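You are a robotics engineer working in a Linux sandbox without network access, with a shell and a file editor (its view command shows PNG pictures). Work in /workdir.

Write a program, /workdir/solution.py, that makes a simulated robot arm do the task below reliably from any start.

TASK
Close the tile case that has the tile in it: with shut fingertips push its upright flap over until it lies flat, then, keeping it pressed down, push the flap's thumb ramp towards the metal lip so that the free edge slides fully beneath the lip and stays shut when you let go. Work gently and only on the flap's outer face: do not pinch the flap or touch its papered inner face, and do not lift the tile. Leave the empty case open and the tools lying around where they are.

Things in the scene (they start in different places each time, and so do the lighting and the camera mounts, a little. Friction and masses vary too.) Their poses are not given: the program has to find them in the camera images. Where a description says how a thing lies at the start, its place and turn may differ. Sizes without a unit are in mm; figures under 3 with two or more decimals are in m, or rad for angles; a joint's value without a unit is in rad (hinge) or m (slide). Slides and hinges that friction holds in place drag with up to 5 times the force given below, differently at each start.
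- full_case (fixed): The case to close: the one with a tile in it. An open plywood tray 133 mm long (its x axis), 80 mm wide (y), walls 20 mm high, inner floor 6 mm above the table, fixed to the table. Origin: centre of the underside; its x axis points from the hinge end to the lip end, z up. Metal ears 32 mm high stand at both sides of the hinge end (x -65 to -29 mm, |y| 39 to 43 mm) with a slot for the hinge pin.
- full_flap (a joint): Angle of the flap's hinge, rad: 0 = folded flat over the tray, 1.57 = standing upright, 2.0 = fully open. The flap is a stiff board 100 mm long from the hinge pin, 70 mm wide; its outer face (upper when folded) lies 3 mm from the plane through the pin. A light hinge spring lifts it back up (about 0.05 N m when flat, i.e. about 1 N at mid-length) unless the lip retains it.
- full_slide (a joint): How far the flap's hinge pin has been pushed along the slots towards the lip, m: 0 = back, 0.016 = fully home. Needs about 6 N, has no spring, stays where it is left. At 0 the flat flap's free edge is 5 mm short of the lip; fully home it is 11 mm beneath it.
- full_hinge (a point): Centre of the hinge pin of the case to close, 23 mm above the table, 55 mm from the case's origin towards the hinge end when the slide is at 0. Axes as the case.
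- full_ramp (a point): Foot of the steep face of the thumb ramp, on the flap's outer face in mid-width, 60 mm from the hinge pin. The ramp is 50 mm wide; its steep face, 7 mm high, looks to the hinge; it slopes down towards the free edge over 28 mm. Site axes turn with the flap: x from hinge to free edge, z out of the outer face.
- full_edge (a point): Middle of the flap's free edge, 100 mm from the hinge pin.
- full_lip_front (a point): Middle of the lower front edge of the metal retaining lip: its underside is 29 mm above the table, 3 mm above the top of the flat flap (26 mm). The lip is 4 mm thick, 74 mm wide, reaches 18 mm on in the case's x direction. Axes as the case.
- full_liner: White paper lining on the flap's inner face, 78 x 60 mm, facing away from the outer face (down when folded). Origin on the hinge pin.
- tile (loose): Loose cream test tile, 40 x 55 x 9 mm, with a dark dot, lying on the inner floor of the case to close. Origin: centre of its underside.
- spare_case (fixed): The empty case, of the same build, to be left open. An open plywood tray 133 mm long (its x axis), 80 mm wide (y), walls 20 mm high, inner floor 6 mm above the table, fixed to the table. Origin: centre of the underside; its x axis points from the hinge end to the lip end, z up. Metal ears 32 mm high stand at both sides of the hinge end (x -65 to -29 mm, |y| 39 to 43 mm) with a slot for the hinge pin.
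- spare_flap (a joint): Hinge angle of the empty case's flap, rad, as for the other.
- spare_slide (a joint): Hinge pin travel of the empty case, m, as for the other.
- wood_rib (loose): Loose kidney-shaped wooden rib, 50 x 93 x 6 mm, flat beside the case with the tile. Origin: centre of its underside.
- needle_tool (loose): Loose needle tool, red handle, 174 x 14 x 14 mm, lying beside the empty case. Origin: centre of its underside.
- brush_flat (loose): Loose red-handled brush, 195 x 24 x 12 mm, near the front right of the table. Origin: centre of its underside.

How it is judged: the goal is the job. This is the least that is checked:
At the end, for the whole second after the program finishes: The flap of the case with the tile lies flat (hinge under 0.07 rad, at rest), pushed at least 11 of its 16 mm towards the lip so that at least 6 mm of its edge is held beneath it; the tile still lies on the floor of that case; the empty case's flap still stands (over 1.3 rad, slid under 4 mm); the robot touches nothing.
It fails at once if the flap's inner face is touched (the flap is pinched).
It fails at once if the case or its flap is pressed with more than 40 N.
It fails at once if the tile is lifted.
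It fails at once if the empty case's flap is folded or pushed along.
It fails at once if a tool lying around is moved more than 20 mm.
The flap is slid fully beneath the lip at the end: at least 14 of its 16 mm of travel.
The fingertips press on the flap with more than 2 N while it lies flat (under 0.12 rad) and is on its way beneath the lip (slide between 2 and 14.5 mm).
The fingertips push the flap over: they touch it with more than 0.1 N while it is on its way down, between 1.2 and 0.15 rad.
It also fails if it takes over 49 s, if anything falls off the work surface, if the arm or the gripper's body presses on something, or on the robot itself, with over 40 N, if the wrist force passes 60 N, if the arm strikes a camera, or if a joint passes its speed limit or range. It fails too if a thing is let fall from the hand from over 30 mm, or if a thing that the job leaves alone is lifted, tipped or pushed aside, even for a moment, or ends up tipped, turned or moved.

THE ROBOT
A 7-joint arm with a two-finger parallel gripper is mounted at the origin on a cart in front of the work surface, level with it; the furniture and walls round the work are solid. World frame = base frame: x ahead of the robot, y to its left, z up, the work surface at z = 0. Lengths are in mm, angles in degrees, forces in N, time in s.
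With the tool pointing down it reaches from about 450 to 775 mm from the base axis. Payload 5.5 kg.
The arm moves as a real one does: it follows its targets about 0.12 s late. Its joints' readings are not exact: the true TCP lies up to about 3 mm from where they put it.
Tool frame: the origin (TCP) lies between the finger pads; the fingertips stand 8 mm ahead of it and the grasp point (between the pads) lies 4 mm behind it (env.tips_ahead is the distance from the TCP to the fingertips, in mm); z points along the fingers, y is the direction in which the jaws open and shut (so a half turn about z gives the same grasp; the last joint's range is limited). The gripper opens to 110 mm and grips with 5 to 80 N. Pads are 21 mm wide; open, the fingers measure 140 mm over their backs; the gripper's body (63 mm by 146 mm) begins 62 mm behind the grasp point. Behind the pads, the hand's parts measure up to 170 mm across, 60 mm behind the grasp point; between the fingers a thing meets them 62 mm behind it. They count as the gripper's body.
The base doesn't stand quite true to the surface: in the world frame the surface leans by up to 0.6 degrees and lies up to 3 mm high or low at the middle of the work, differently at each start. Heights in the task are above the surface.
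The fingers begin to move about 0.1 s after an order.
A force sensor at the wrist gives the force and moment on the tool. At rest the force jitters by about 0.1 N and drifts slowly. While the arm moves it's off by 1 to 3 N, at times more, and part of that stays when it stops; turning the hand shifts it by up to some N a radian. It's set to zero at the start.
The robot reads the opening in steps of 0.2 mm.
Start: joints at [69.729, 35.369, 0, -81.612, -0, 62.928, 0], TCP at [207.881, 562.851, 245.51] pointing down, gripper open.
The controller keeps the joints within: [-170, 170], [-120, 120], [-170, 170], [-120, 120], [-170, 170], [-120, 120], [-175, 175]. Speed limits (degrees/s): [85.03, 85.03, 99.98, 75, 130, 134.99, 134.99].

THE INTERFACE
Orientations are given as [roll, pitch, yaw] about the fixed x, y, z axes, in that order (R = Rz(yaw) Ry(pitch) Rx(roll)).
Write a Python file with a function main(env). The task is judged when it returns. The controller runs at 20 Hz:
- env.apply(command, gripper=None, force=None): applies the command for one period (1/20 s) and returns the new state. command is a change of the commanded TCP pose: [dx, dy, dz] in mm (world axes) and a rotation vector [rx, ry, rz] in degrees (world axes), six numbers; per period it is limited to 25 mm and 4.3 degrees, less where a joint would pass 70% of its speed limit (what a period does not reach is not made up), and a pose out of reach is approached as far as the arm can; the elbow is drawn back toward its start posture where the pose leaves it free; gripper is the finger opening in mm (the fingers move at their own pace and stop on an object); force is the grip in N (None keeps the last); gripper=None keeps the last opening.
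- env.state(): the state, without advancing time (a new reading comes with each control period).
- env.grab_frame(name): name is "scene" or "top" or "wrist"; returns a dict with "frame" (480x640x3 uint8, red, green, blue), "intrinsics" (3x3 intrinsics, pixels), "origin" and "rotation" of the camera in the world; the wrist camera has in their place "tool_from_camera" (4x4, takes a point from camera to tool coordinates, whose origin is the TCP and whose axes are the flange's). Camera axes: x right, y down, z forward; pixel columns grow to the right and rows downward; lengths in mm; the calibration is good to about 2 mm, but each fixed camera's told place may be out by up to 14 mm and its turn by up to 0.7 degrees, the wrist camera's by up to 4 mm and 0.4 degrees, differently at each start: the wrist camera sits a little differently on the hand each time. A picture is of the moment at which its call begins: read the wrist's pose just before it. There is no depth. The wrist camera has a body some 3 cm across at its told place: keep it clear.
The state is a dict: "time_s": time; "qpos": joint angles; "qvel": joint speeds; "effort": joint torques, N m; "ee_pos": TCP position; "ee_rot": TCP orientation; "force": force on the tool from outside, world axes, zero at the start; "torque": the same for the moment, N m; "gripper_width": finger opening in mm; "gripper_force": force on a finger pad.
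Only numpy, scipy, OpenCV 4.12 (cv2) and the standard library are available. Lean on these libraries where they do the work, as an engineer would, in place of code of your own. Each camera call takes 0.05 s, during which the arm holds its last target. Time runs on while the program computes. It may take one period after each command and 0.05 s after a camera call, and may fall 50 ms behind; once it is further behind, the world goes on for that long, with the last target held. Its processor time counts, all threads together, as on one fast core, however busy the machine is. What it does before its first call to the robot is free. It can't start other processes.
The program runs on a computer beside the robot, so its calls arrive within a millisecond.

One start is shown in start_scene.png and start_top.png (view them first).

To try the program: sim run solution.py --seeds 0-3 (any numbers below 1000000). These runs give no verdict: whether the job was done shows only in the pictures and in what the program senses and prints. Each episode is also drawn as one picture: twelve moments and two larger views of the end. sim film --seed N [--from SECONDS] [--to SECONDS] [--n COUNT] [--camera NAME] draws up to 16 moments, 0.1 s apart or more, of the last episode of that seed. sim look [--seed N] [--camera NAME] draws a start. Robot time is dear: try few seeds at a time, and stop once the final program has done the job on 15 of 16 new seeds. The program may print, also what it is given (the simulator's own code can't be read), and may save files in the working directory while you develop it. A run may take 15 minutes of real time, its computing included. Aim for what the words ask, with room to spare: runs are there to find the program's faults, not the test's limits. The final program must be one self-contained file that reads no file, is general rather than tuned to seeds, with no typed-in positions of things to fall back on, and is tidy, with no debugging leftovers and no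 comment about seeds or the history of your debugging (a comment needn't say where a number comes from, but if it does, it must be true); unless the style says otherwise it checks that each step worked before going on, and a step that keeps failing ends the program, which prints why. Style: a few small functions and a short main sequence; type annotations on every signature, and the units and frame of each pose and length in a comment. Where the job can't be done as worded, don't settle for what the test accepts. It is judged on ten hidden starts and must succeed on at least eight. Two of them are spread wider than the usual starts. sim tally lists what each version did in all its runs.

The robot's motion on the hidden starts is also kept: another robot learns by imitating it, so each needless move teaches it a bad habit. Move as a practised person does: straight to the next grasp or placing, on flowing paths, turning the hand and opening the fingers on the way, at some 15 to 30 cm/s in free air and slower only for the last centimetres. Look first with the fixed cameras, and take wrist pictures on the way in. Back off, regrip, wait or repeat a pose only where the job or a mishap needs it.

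View /workdir/start_scene.png

View /workdir/start_top.png

```bash
cd /workdir; ls -la; sim --help; sim run --help; sim look --help; sim film --help; nproc; python3 -V
```

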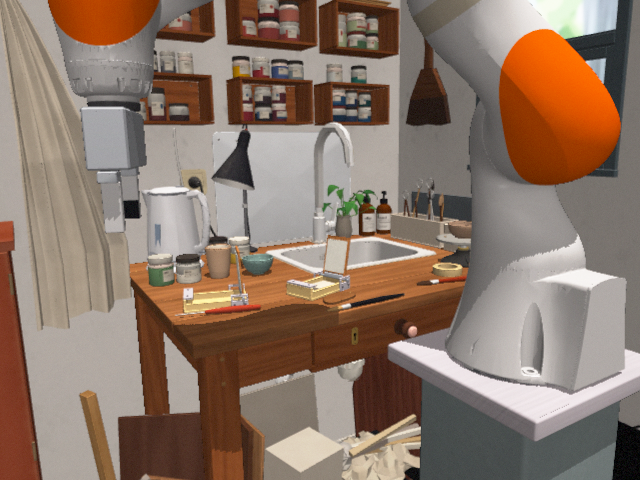

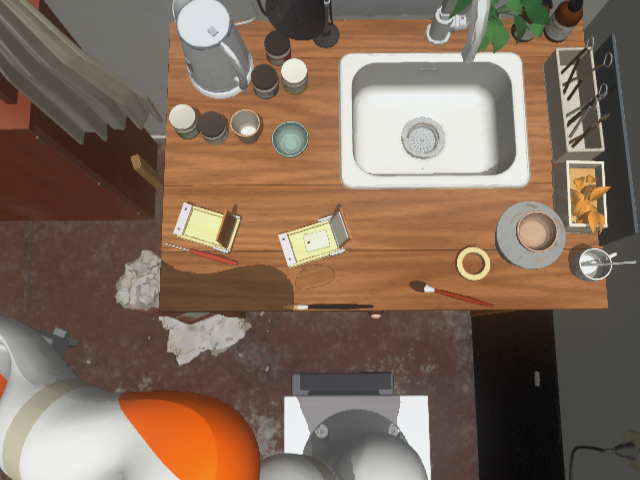

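```text
total 896
drwxr-xr-x  3 agent agent   4096 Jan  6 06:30 .
drwxr-xr-x 23 root  root    4096 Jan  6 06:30 ..
drwxr-xr-x  2 agent agent   4096 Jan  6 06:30 pics
-rw-r--r--  1 agent agent 489960 Jan  1  1970 start_scene.png
-rw-r--r--  1 agent agent 410054 Jan  1  1970 start_top.png
usage: sim [-h] {run,look,film,tally} ...

positional arguments:
  {run,look,film,tally}

options:
  -h, --help            show this help message and exit
usage: sim run [-h] [--seeds SEEDS] [--film] program

positional arguments:
  program

options:
  -h, --help     show this help message and exit
  --seeds SEEDS
  --film
usage: sim look [-h] [--seed SEED] [--camera CAMERA]

options:
  -h, --help       show this help message and exit
  --seed SEED
  --camera CAMERA
usage: sim film [-h] [--seed SEED] [--from START] [--to STOP] [--n N]
                [--camera CAMERA]

options:
  -h, --help       show this help message and exit
  --seed SEED
  --from START
  --to STOP
  --n N
  --camera CAMERA
4
Python 3.13.15
```

```bash
cd /workdir; mkdir -p dev; cat > dev/grab.py <<'E'
import numpy as np, cv2, pickle, os, time
def main(env):
    d={n:env.grab_frame(n) for n in ("top","scene","wrist")}
    d['state']=env.state()
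    k=len([f for f in os.listdir('/workdir/dev') if f.startswith('g_')])
    pickle.dump(d,open(f'/workdir/dev/g_{k}.pkl','wb'))
    np.set_printoptions(precision=3,suppress=True)
    if k<2:
      for n in ("top","scene","wrist"):
        print(n,{a:b for a,b in d[n].items() if a!='frame'})
      print(d['state'],env.tips_ahead)
E
sim run dev/grab.py --seeds 0; ls dev pics .; sim look --seed 1 --camera top
```

```text
seed 0: ran (1.45 s)
  peaks (forces smoothed over 0.04 s; joint_speed as a share of its limit): {'wrist_N': 0.03, 'joint_speed': 0.0}
  printed:
    top {'intrinsics': array([[610.781,   0.   , 316.552],
           [  0.   , 610.781, 238.012],
           [  0.   ,   0.   ,   1.   ]]), 'origin': array([ 267.411,   88.492, 1395.431]), 'rotation': array([-169.417,    0.219,  -90.178])}
    scene {'intrinsics': array([[506.898,   0.   , 327.226],
           [  0.   , 506.898, 240.244],
           [  0.   ,   0.   ,   1.   ]]), 'origin': array([-486.385,  646.858,  358.813]), 'rotation': array([-103.299,    1.989, -122.317])}
    wrist {'intrinsics': array([[432.631,   0.   , 316.005],
           [  0.   , 432.631, 235.54 ],
           [  0.   ,   0.   ,   1.   ]]), 'tool_from_camera': array([[  -0.001,    0.963,    0.271,  -70.195],
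           [  -1.   ,   -0.001,   -0.   ,    2.839],
           [  -0.   ,   -0.271,    0.963, -130.329],
           [   0.   ,    0.   ,    0.   ,    1.   ]])}
    {'time_s': 0.15, 'qpos': array([ 69.729,  35.369,  -0.   , -81.612,   0.   ,  62.928,  -0.   ]), 'qvel': array([ 0.005,  0.003, -0.002, -0.007,  0.028,  0.011,  0.011]), 'effort': array([ -0.145, -60.391,  -0.6  ,  24.598,  -0.664,   0.039,  -0.028]), 'ee_pos': array([207.881, 562.847, 245.506]), 'ee_rot': array([ 180.   ,    0.091, -110.271]), 'force': array([-0.015,  0.101, -0.065]), 'torque': array([ 0.004, -0.008, -0.003]), 'gripper_force': 0.0, 'gripper_width': 110.594} 8.0
1 run
.:
dev
pics
start_scene.png
start_top.png

dev:
g_0.pkl
grab.py

pics:
picture: /workdir/pics/look_1.png
```

```bash
cd /workdir; sim run dev/grab.py --seeds 1-11 | grep -v peaks | tail -30; ls pics; cat > dev/mont.py <<'E'
import pickle,cv2,numpy as np
ims=[]
for k in range(12):
    d=pickle.load(open(f'dev/g_{k}.pkl','rb'))
    print(d['top']['origin'].round(),d['top']['rotation'].round(1),d['top']['intrinsics'][0,0].round())
    ims.append(cv2.resize(d['top']['frame'][130:330,130:450,::-1],None,fx=2,fy=2,interpolation=cv2.INTER_CUBIC))
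cv2.imwrite('dev/m.png',np.vstack([np.hstack(ims[i:i+3]) for i in range(0,12,3)]))
d=pickle.load(open(f'dev/g_0.pkl','rb'))
cv2.imwrite('dev/w.png',d['wrist']['frame'][...,::-1])
E
python3 dev/mont.py
```

View /workdir/dev/m.png

View /workdir/dev/w.png

```text
seed 1: ran (1.45 s)
  printed:
    top {'intrinsics': array([[610.781,   0.   , 316.552],
           [  0.   , 610.781, 238.012],
           [  0.   ,   0.   ,   1.   ]]), 'origin': array([ 268.499,   89.345, 1383.591]), 'rotation': array([-171.244,    0.051,  -91.077])}
    scene {'intrinsics': array([[506.898,   0.   , 327.226],
           [  0.   , 506.898, 240.244],
           [  0.   ,   0.   ,   1.   ]]), 'origin': array([-463.906,  669.759,  355.298]), 'rotation': array([-103.411,    0.233, -120.468])}
    wrist {'intrinsics': array([[432.631,   0.   , 316.005],
           [  0.   , 432.631, 235.54 ],
           [  0.   ,   0.   ,   1.   ]]), 'tool_from_camera': array([[  -0.001,    0.963,    0.271,  -70.195],
           [  -1.   ,   -0.001,   -0.   ,    2.836],
           [  -0.   ,   -0.271,    0.963, -130.334],
           [   0.   ,    0.   ,    0.   ,    1.   ]])}
    {'time_s': 0.15, 'qpos': array([ 69.729,  35.369,  -0.   , -81.612,  -0.   ,  62.928,  -0.   ]), 'qvel': array([-0.022,  0.006, -0.029, -0.047, -0.019, -0.05 , -0.001]), 'effort': array([ -0.515, -60.098,  -0.739,  24.752,  -0.668,   0.022,  -0.005]), 'ee_pos': array([207.884, 562.854, 245.513]), 'ee_rot': array([-180.   ,    0.092, -110.271]), 'force': array([ 0.102, -0.008,  0.003]), 'torque': array([-0.001, -0.004, -0.007]), 'gripper_force': 0.0, 'gripper_width': 110.594} 8.0
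seed 2: ran (1.45 s)
seed 3: ran (1.45 s)
seed 4: ran (1.45 s)
seed 5: ran (1.45 s)
seed 6: ran (1.45 s)
seed 7: ran (1.45 s)
seed 8: ran (1.45 s)
seed 9: ran (1.45 s)
seed 10: ran (1.45 s)
seed 11: ran (1.45 s)
11 run
look_1.png
[ 267.   88. 1395.] [-169.4    0.2  -90.2] 611.0
[ 268.   89. 1384.] [-1.712e+02  1.000e-01 -9.110e+01] 611.0
[ 248.   67. 1419.] [-169.4    1.   -91.7] 611.0
[ 251.   73. 1408.] [-169.8    0.2  -90.7] 611.0
[ 269.   88. 1379.] [-169.6   -0.2  -92.2] 611.0
[ 238.   72. 1406.] [-168.9    0.5  -91.4] 611.0
[ 252.   65. 1418.] [-1.701e+02 -1.000e-01 -8.850e+01] 611.0
[ 250.   82. 1381.] [-169.6   -1.   -90.7] 611.0
[ 241.   88. 1408.] [-168.8    0.2  -96.1] 611.0
[ 250.   89. 1411.] [-169.     0.4  -89.6] 611.0
[ 229.   87. 1379.] [-168.3   -0.3  -88.9] 611.0
[ 261.   71. 1417.] [-170.2   -0.   -91.8] 611.0
```

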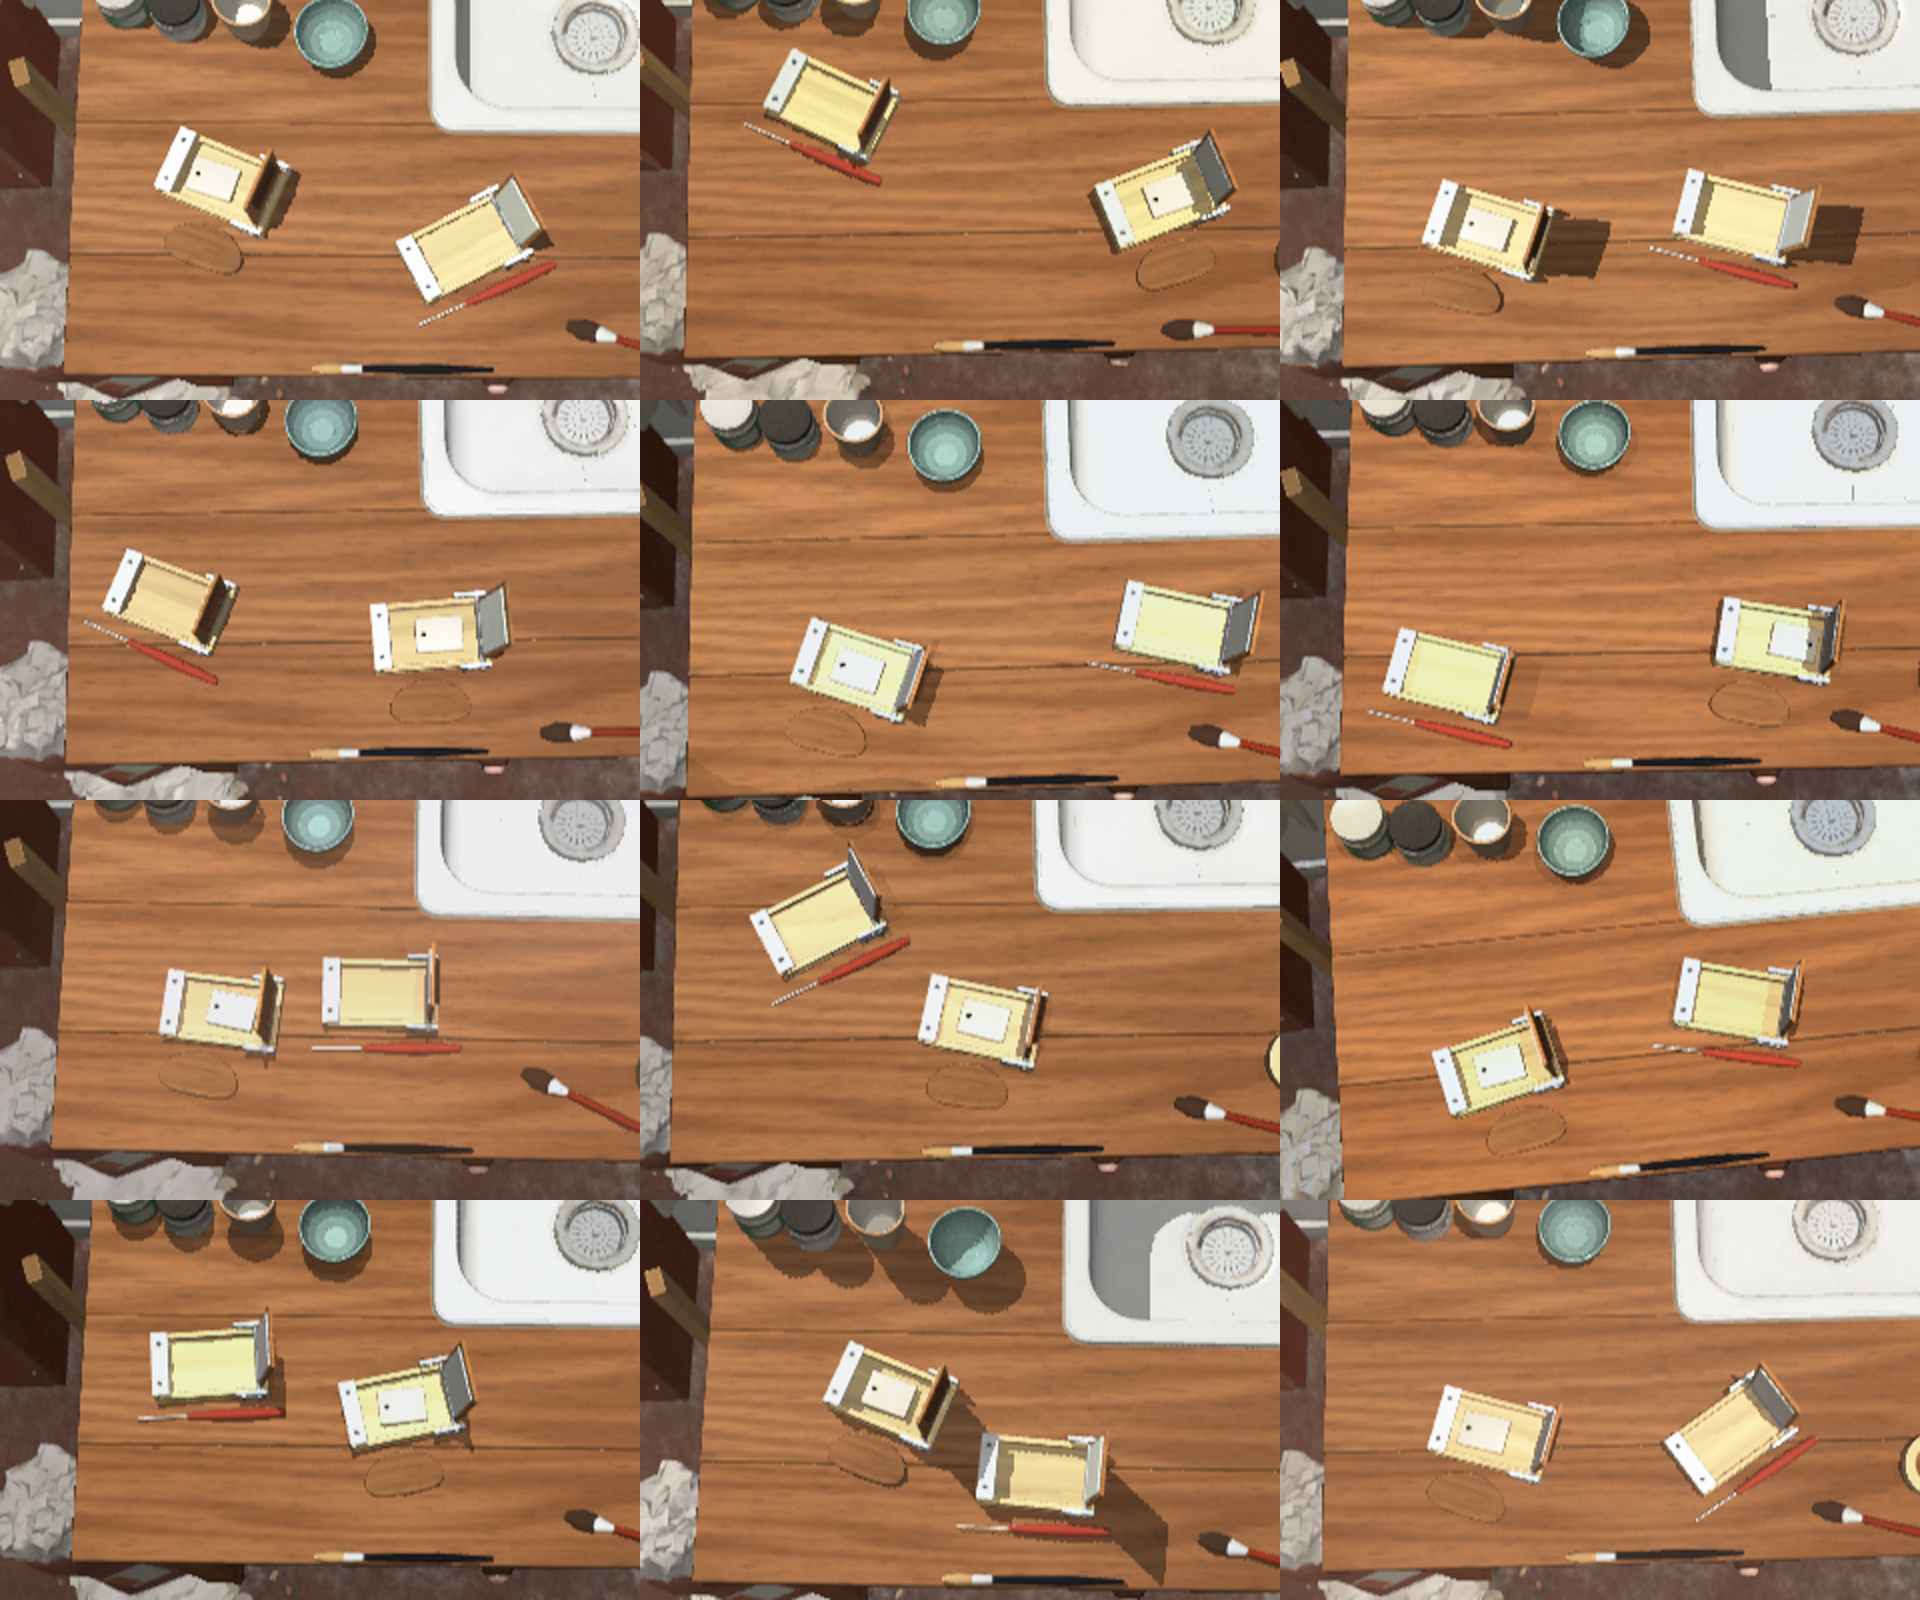

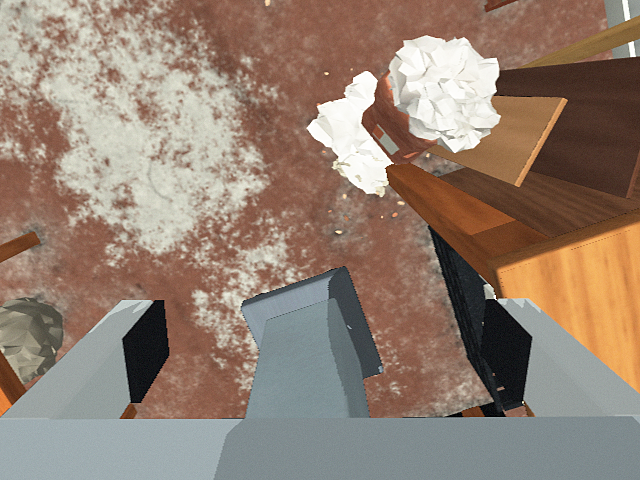

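```bash
cd /workdir; cat > dev/rect.py <<'E'
import pickle,cv2,numpy as np
from scipy.spatial.transform import Rotation as Rot
ims=[]
for k in range(12):
    d=pickle.load(open(f'dev/g_{k}.pkl','rb'))['top']
    R=Rot.from_euler('xyz',d['rotation'],degrees=True).as_matrix();o=d['origin'];K=d['intrinsics']
    A=np.array([[0,-2,780],[-2,0,480],[0,0,20.]])-np.outer(o,[0,0,1])
    H=K@R.T@A
    im=cv2.warpPerspective(d['frame'],H,(320,220),flags=cv2.WARP_INVERSE_MAP|cv2.INTER_LINEAR).astype(np.float32)+1
    g=im[...,1]/im[...,0]; b=im[...,2]/im[...,1]
    ims.append(np.hstack([im[...,::-1],np.dstack([(g-.5)*500]*3),np.dstack([(b-.5)*500]*3)]).clip(0,255).astype(np.uint8))
cv2.imwrite('dev/m.png',np.vstack([np.hstack(ims[i:i+2]) for i in range(0,12,2)]))
E
python3 dev/rect.py
```

View /workdir/dev/m.png

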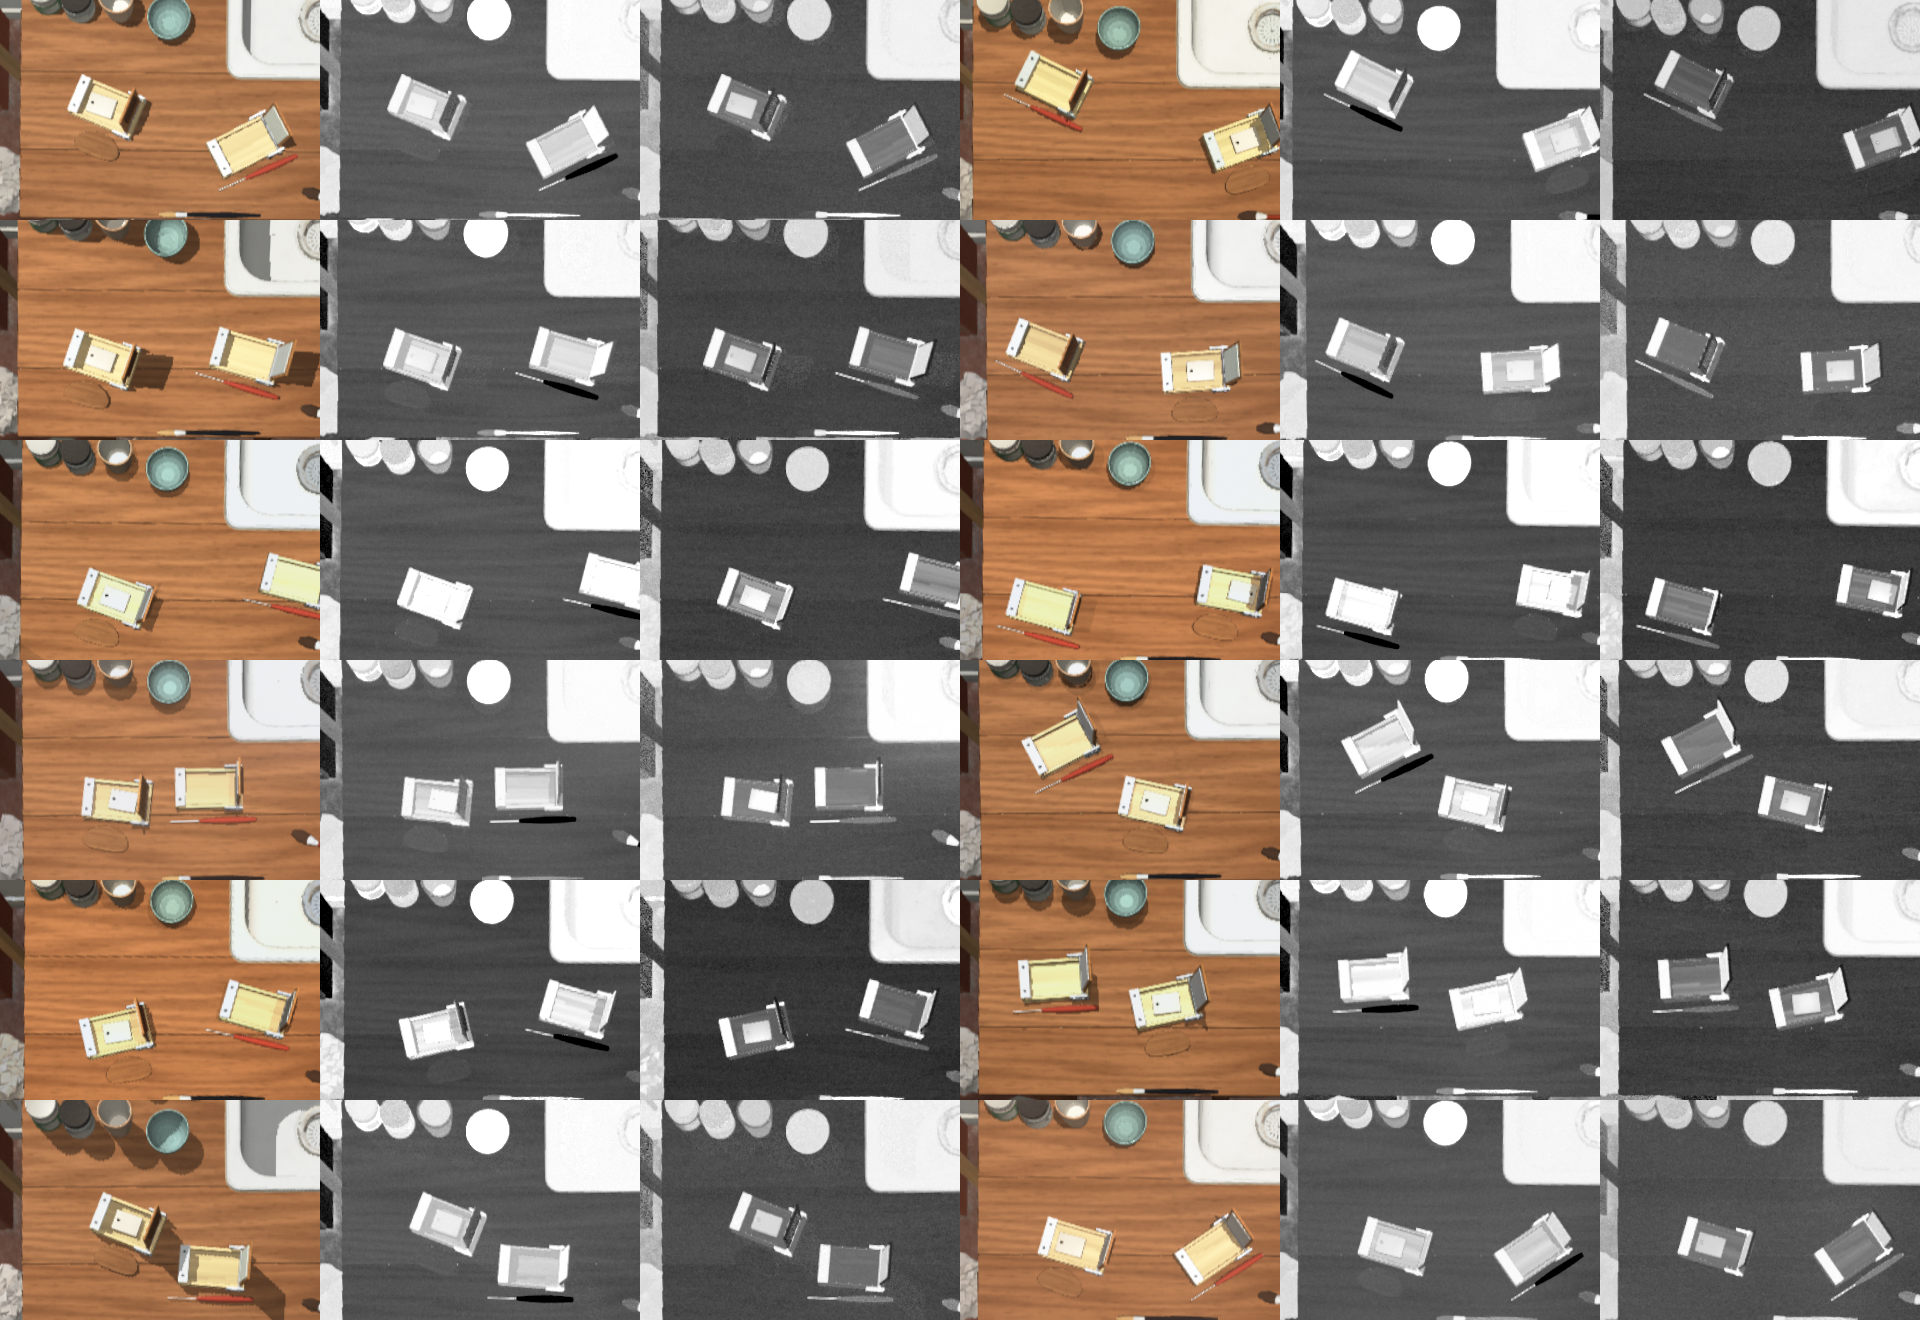

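```bash
cd /workdir; cat > dev/v0.py <<'E'
import cv2, numpy as np
from scipy.interpolate import CubicSpline
from scipy.spatial.transform import Rotation
cv2.setNumThreads(1)
DT=0.05
def pose(position, rpy):
    m=np.eye(4); m[:3,:3]=Rotation.from_euler('xyz',rpy,degrees=True).as_matrix(); m[:3,3]=position; return m
def plan_view(shot, camera, plane, lo, hi, step):
    grid=np.array([[step,0,lo[0]],[0,step,lo[1]],[0,0,0],[0,0,1.]])
    H=shot['intrinsics']@(np.linalg.inv(camera)@plane@grid)[:3]
    size=tuple(int(round((b-a)/step))+1 for a,b in zip(lo,hi))
    rgb=cv2.warpPerspective(shot['frame'],H,size,flags=cv2.WARP_INVERSE_MAP|cv2.INTER_LINEAR).astype(np.float32)+1
    return np.clip(rgb[...,1:]/rgb[...,:2],0.5,1.05)
def template(yaw,step):
    r=np.arange(-60,61,step/4)
    r=(np.arange(31*4)-61.5)*step/4
    u,v=np.meshgrid(r,r); c,s=np.cos(np.radians(yaw)),np.sin(np.radians(yaw))
    x,y=c*u+s*v+35,-s*u+c*v
    t=np.full(x.shape+(2,),0.6,np.float32)
    t[(abs(x)<66.5)&(abs(y)<40)]=(0.92,0.68)
    t[(abs(x-59)<9)&(abs(y)<37)]=(1,1)
    return cv2.resize(t,(31,31),interpolation=cv2.INTER_AREA)
YAWS=np.arange(0,360,6); T=[template(y,4) for y in YAWS]
def find(shot):
    cam=pose(shot['origin'],shot['rotation'])
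    lo=np.array([330,-330])
    v=plan_view(shot,cam,pose([0,0,25],[0,0,0]),lo,(810,530),4)
    sc=np.array([cv2.matchTemplate(v,t,cv2.TM_CCOEFF_NORMED) for t in T])
    best=sc.max(0); out=[]
    for i in range(3):
        r,c=np.unravel_index(best.argmax(),best.shape); yaw=YAWS[sc[:,r,c].argmax()]
        case=pose([*(lo+4*(np.array([c,r])+15)),0],[0,0,yaw])@pose([-35,0,0],[0,0,0])
        f=plan_view(shot,cam,case@pose([0,0,15],[0,0,0]),(-16,-30),(36,30),2)[...,1]
        out.append((best[r,c],case,yaw,np.percentile(f,85)-np.percentile(f,20)))
        cv2.circle(best,(int(c),int(r)),22,-1,-1)
    return out
if __name__=='__main__':
    import pickle,time
    for k in range(12):
        d=pickle.load(open(f'dev/g_{k}.pkl','rb'))['top'];t=time.time()
        print(k,[(round(float(s),2),c[:2,3].round().tolist(),int(y),round(float(f),2)) for s,c,y,f in find(d)],round(time.time()-t,2))
E
python3 dev/v0.py
```

```text
0 [(0.93, [488.0, -10.0], 114, 0.02), (0.89, [568.0, 270.0], 66, 0.2), (0.75, [504.0, -24.0], 300, 0.03)] 0.12
1 [(0.94, [612.0, 296.0], 60, 0.03), (0.89, [497.0, -83.0], 108, 0.22), (0.71, [695.0, 162.0], 0, 0.01)] 0.12
2 [(0.92, [507.0, -11.0], 72, 0.02), (0.88, [503.0, 277.0], 72, 0.2), (0.71, [506.0, -31.0], 264, 0.02)] 0.11
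3 [(0.9, [520.0, 314.0], 66, 0.01), (0.86, [478.0, 11.0], 90, 0.23), (0.71, [483.0, -8.0], 282, 0.24)] 0.11
4 [(0.91, [495.0, -111.0], 72, 0.04), (0.87, [464.0, 250.0], 66, 0.19), (0.7, [494.0, -131.0], 270, 0.05)] 0.11
5 [(0.94, [447.0, 313.0], 72, 0.03), (0.91, [479.0, -64.0], 78, 0.24), (0.7, [703.0, 142.0], 0, 0.02)] 0.11
6 [(0.95, [526.0, 63.0], 90, 0.02), (0.88, [498.0, 247.0], 84, 0.25), (0.71, [711.0, 142.0], 0, 0.01)] 0.11
7 [(0.92, [612.0, 278.0], 114, 0.02), (0.88, [495.0, 92.0], 78, 0.22), (0.7, [715.0, 146.0], 0, 0.01)] 0.11
8 [(0.94, [523.0, -31.0], 72, 0.02), (0.88, [477.0, 248.0], 102, 0.26), (0.71, [711.0, 138.0], 0, 0.01)] 0.12
9 [(0.93, [582.0, 291.0], 90, 0.05), (0.88, [533.0, 68.0], 102, 0.24), (0.69, [777.0, 150.0], 180, 0.01)] 0.11
10 [(0.96, [446.0, 55.0], 84, 0.01), (0.88, [532.0, 226.0], 66, 0.22), (0.7, [687.0, 146.0], 0, 0.04)] 0.11
11 [(0.93, [479.0, -26.0], 126, 0.02), (0.89, [487.0, 249.0], 72, 0.19), (0.71, [707.0, 150.0], 0, 0.01)] 0.11
```

```bash
cd /workdir; (sed '/^if __name__/,$d' dev/v0.py; cat <<'E'
import pickle,os
def main(env):
    shot=env.grab_frame('top')
    _,case,yaw,_=max(find(shot)[:2],key=lambda c:c[3])
    s=env.state(); cmd=np.r_[s['ee_pos'],s['ee_rot'][2]]
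    P=lambda x,z:np.r_[(case@[x,0,z,1])[:3],yaw-180]
    pts=np.array([cmd,P(0,165),P(-95,155),P(-130,110)])
    T=np.r_[0,2.6,3.15,3.9]
    sp=CubicSpline(T,pts,bc_type='clamped'); log=[]
    for i,t in enumerate(np.arange(DT,4.3,DT)):
        q=sp(min(t,T[-1])); d=q-cmd; cmd=q
        s=env.apply([*d[:3],0,0,d[3]],gripper=0)
        sh=env.grab_frame('wrist') if i in(44,50,54,62,84) else None
        log.append((cmd,s,sh))
    k=len([f for f in os.listdir('/workdir/dev') if f.startswith('f_')])
    pickle.dump((case,log,env.grab_frame('scene')),open(f'/workdir/dev/f_{k}.pkl','wb'))
E
) > dev/fly.py; sim run dev/fly.py --seeds 0-2; cat > dev/mont.py <<'E'
import pickle,cv2,numpy as np
rows=[]
np.set_printoptions(precision=1,suppress=True)
for k in range(3):
    case,log,sc=pickle.load(open(f'dev/f_{k}.pkl','rb'))
    ims=[l[2]['frame'][...,::-1] for l in log if l[2]]
    rows.append(np.hstack([ims[1],ims[2],ims[4]]))
    if k==0:
        for c,s,sh in log[::3]: print(round(s['time_s'],2),c,s['ee_pos'],s['ee_rot'],s['force'],s['gripper_width'])
cv2.imwrite('dev/m.png',np.vstack(rows))
E
python3 dev/mont.py; ls pics
```

View /workdir/dev/m.png

```text
seed 0: ran (5.99 s, 0.09 s of it while the program computed)
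  peaks (forces smoothed over 0.04 s; joint_speed as a share of its limit): {'wrist_N': 3.09, 'joint_speed': 0.36}
seed 1: ran (5.99 s, 0.09 s of it while the program computed)
  peaks (forces smoothed over 0.04 s; joint_speed as a share of its limit): {'wrist_N': 4.73, 'joint_speed': 0.53}
seed 2: ran (5.99 s, 0.09 s of it while the program computed)
  peaks (forces smoothed over 0.04 s; joint_speed as a share of its limit): {'wrist_N': 2.93, 'joint_speed': 0.31}
seed 0 drawn, picture: /workdir/pics/film_15_0.png
seed 1 drawn, picture: /workdir/pics/film_15_1.png
seed 2 drawn, picture: /workdir/pics/film_15_2.png
3 run
0.19 [ 208.1  562.4  245.4 -110.2] [207.9 562.8 245.5] [ 180.     0.1 -110.3] [-0.   0.2 -0.1] 110.594
0.34 [ 211.6  555.2  244.3 -109.7] [208.9 560.5 245.1] [ 180.     0.1 -110.1] [-0.4  0.9  0.5] 84.458
0.49 [ 218.8  540.1  241.9 -108.6] [213.6 550.9 243.6] [ 180.     0.1 -109.3] [-0.5  1.1  0.5] 23.716
0.64 [ 229.4  517.8  238.5 -106.9] [221.9 533.7 240.9] [ 180.     0.1 -108.1] [-0.5  1.  -0.5] 0.968
0.79 [ 243.   489.3  234.1 -104.8] [233.5 509.7 237.2] [ 180.     0.1 -106.3] [-0.3  1.1  0.1] 0.484
0.94 [ 259.1  455.3  229.  -102.4] [247.9 479.6 232.6] [ 180.     0.1 -104.1] [-0.4  1.5 -0. ] 0.484
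1.09 [277.3 416.7 223.2 -99.6] [264.7 444.3 227.3] [ 180.     0.1 -101.6] [-1.   1.5  0.3] 0.484
1.24 [297.2 374.1 217.  -96.7] [283.6 404.5 221.5] [-180.     0.1  -98.8] [-0.1  0.8 -0.1] 0.484
1.39 [318.4 328.6 210.6 -93.6] [303.9 361.1 215.2] [-180.     0.1  -95.8] [ 1.3  1.4 -0.3] 0.484
1.54 [340.4 280.8 203.9 -90.5] [325.4 314.9 208.6] [-180.     0.1  -92.7] [0.4 1.2 0.4] 0.484
1.69 [362.9 231.7 197.4 -87.3] [347.6 266.7 202. ] [-180.     0.1  -89.5] [ 0.2  0.7 -0.3] 0.484
1.84 [385.3 181.9 190.9 -84.3] [370.1 217.4 195.5] [-180.     0.1  -86.4] [1.  1.5 2. ] 0.484
1.99 [407.4 132.4 184.9 -81.4] [392.4 167.8 189.2] [-180.     0.1  -83.4] [ 0.6  1.3 -0.2] 0.484
2.14 [428.6  83.9 179.3 -78.7] [414.1 118.6 183.2] [180.    0.1 -80.6] [ 1.2  3.  -0.4] 0.484
2.29 [448.6  37.3 174.3 -76.4] [434.9  70.7 177.9] [180.    0.1 -78.1] [2.4 1.6 0.9] 0.484
2.49 [466.9  -6.7 170.2 -74.4] [458.3  14.8 172.2] [-180.     0.1  -75.5] [1.3 1.8 0. ] 0.484
2.64 [483.1 -47.1 167.  -73. ] [472.3 -18.9 169.3] [180.    0.1 -73.9] [1.7 2.1 0.6] 0.484
2.84 [496.8 -83.3 165.  -72. ] [490.5 -65.9 165.9] [-180.     0.1  -72.5] [1.4 1.  0.1] 0.484
2.99 [ 507.7 -114.5  163.9  -71.6] [500.5 -92.8 164.7] [180.    0.1 -71.9] [ 0.5  1.4 -0.3] 0.484
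3.19 [ 516.2 -140.7  162.5  -71.6] [ 510.8 -123.3  163.5] [180.    0.1 -71.6] [ 1.5  2.  -0.7] 0.484
3.34 [ 522.7 -162.1  159.1  -71.9] [ 518.3 -147.   161.7] [-180.     0.1  -71.7] [ 0.7  1.1 -0.3] 0.484
3.54 [ 527.7 -178.7  152.2  -72.1] [ 525.3 -170.9  156. ] [-180.     0.1  -72. ] [ 0.4  1.2 -0.4] 0.484
3.69 [ 531.5 -190.8  141.6  -72.1] [ 529.  -182.5  149. ] [-180.     0.1  -72.1] [ 0.7  1.1 -0.1] 0.484
3.84 [ 534.2 -199.1  129.7  -72.1] [ 532.3 -193.3  138.1] [-180.     0.1  -72.1] [ 1.1  1.4 -0.1] 0.484
3.99 [ 535.9 -204.2  118.8  -72.1] [ 534.7 -200.6  126.5] [-180.     0.1  -72.1] [ 0.5  1.4 -0.3] 0.484
4.14 [ 536.8 -206.5  111.6  -72. ] [ 536.2 -204.9  116.6] [180.    0.1 -72.1] [ 1.4  1.7 -0.2] 0.484
4.29 [ 537.  -206.9  110.   -72. ] [ 536.8 -206.6  111. ] [180.    0.1 -72. ] [ 1.1  1.6 -0.5] 0.484
4.44 [ 537.  -206.9  110.   -72. ] [ 537.  -206.9  110.1] [180.    0.1 -72. ] [ 1.   1.6 -0. ] 0.484
4.59 [ 537.  -206.9  110.   -72. ] [ 537.  -206.9  110. ] [-180.     0.1  -72. ] [ 0.9  1.7 -0.3] 0.484
film_15_0.png
film_15_1.png
film_15_2.png
look_1.png
Traceback (most recent call last):
  File "/workdir/dev/mont.py", line 5, in <module>
    case,log,sc=pickle.load(open(f'dev/f_{k}.pkl','rb'))
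                            ~~~~^^^^^^^^^^^^^^^^^^^^^^^
FileNotFoundError: [Errno 2] No such file or directory: 'dev/f_2.pkl'
```

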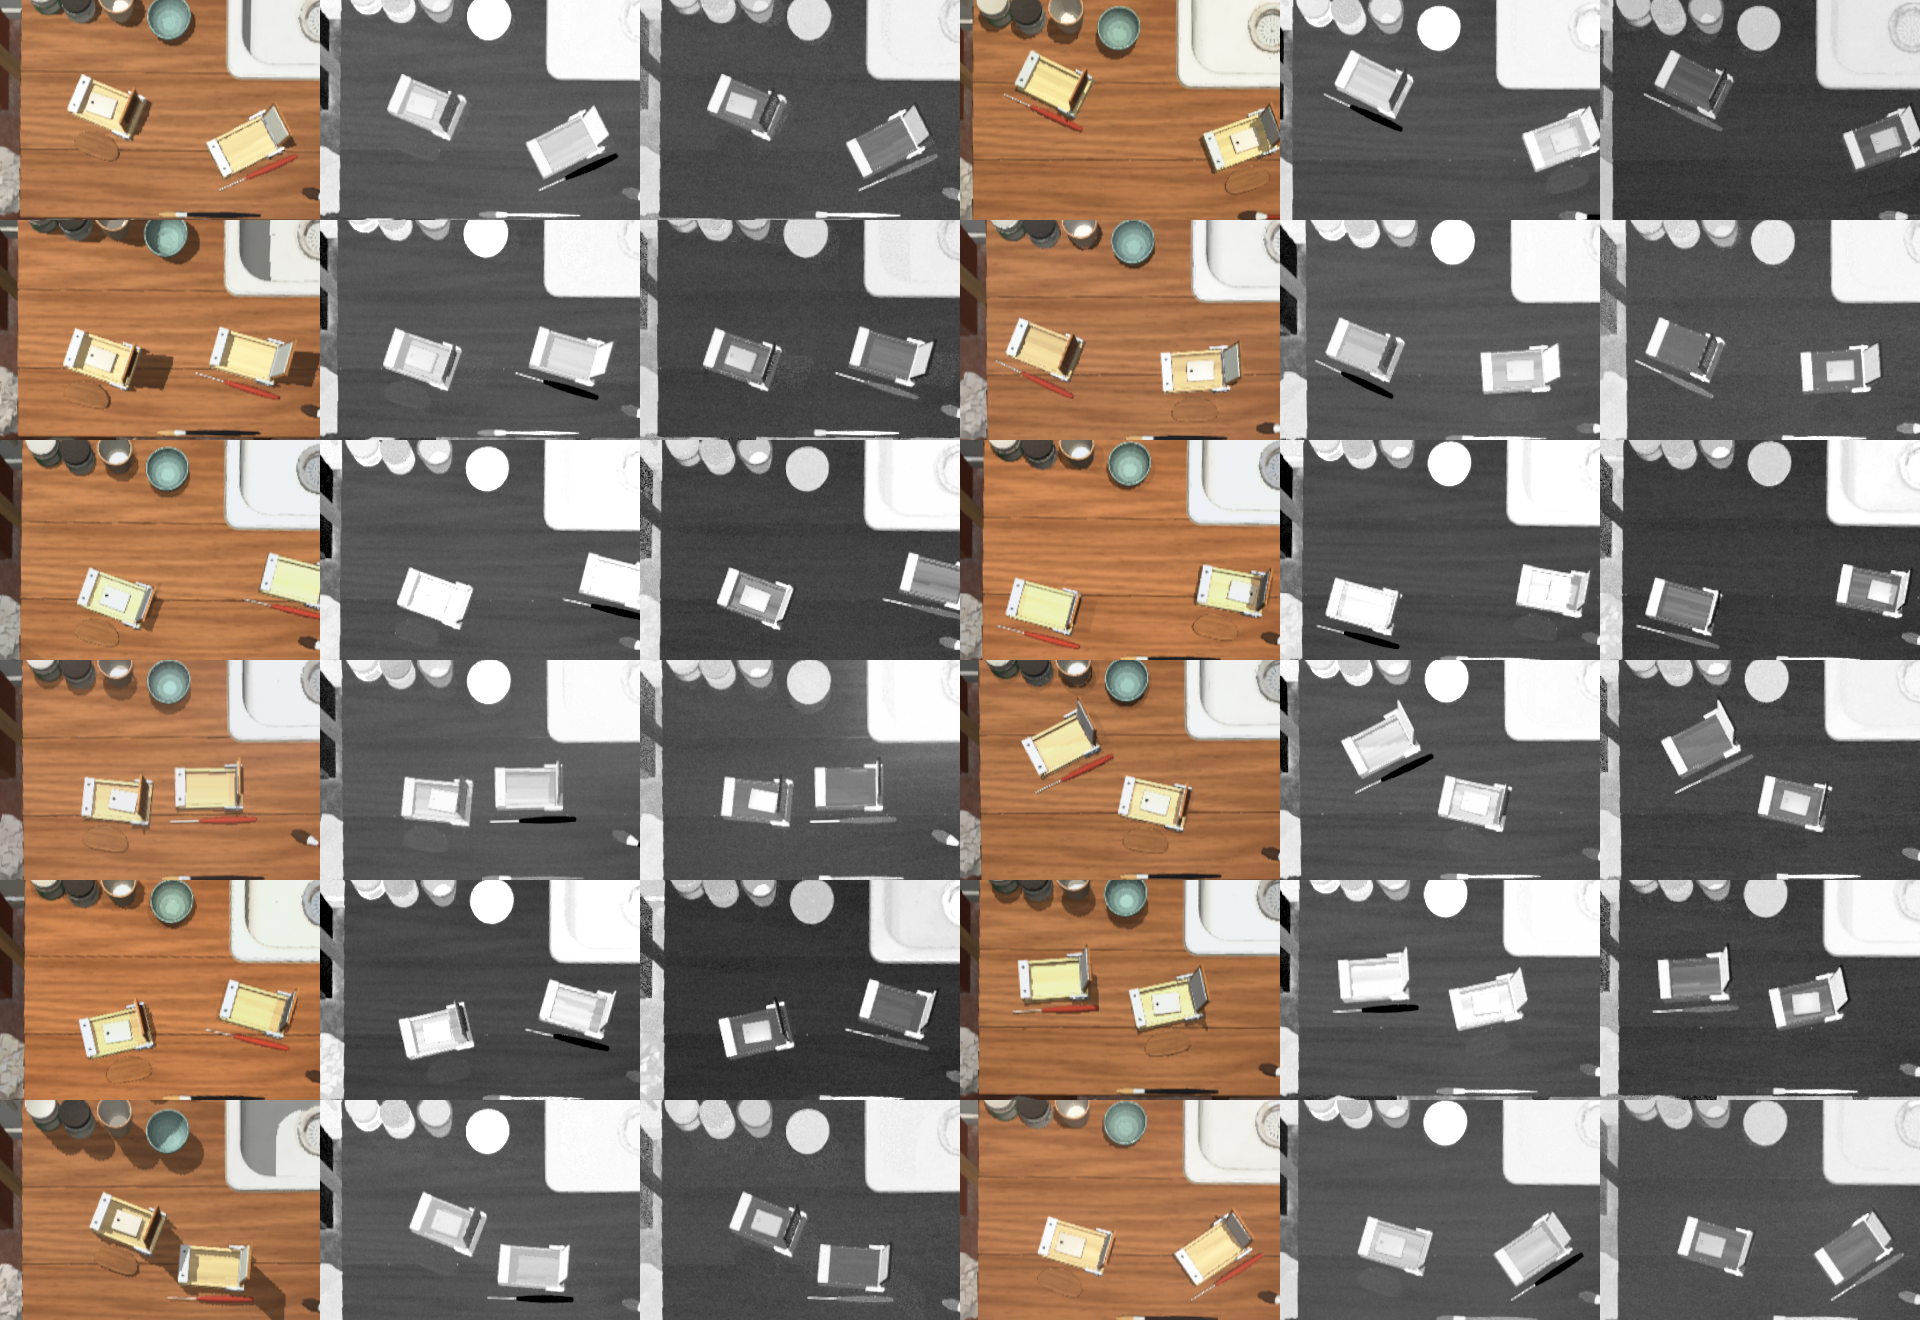

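```bash
cd /workdir; sed -i 's/range(3)/range(2)/; s/if k==0/if 0/' dev/mont.py; python3 dev/mont.py
```

View /workdir/dev/m.png

View /workdir/pics/film_15_0.png

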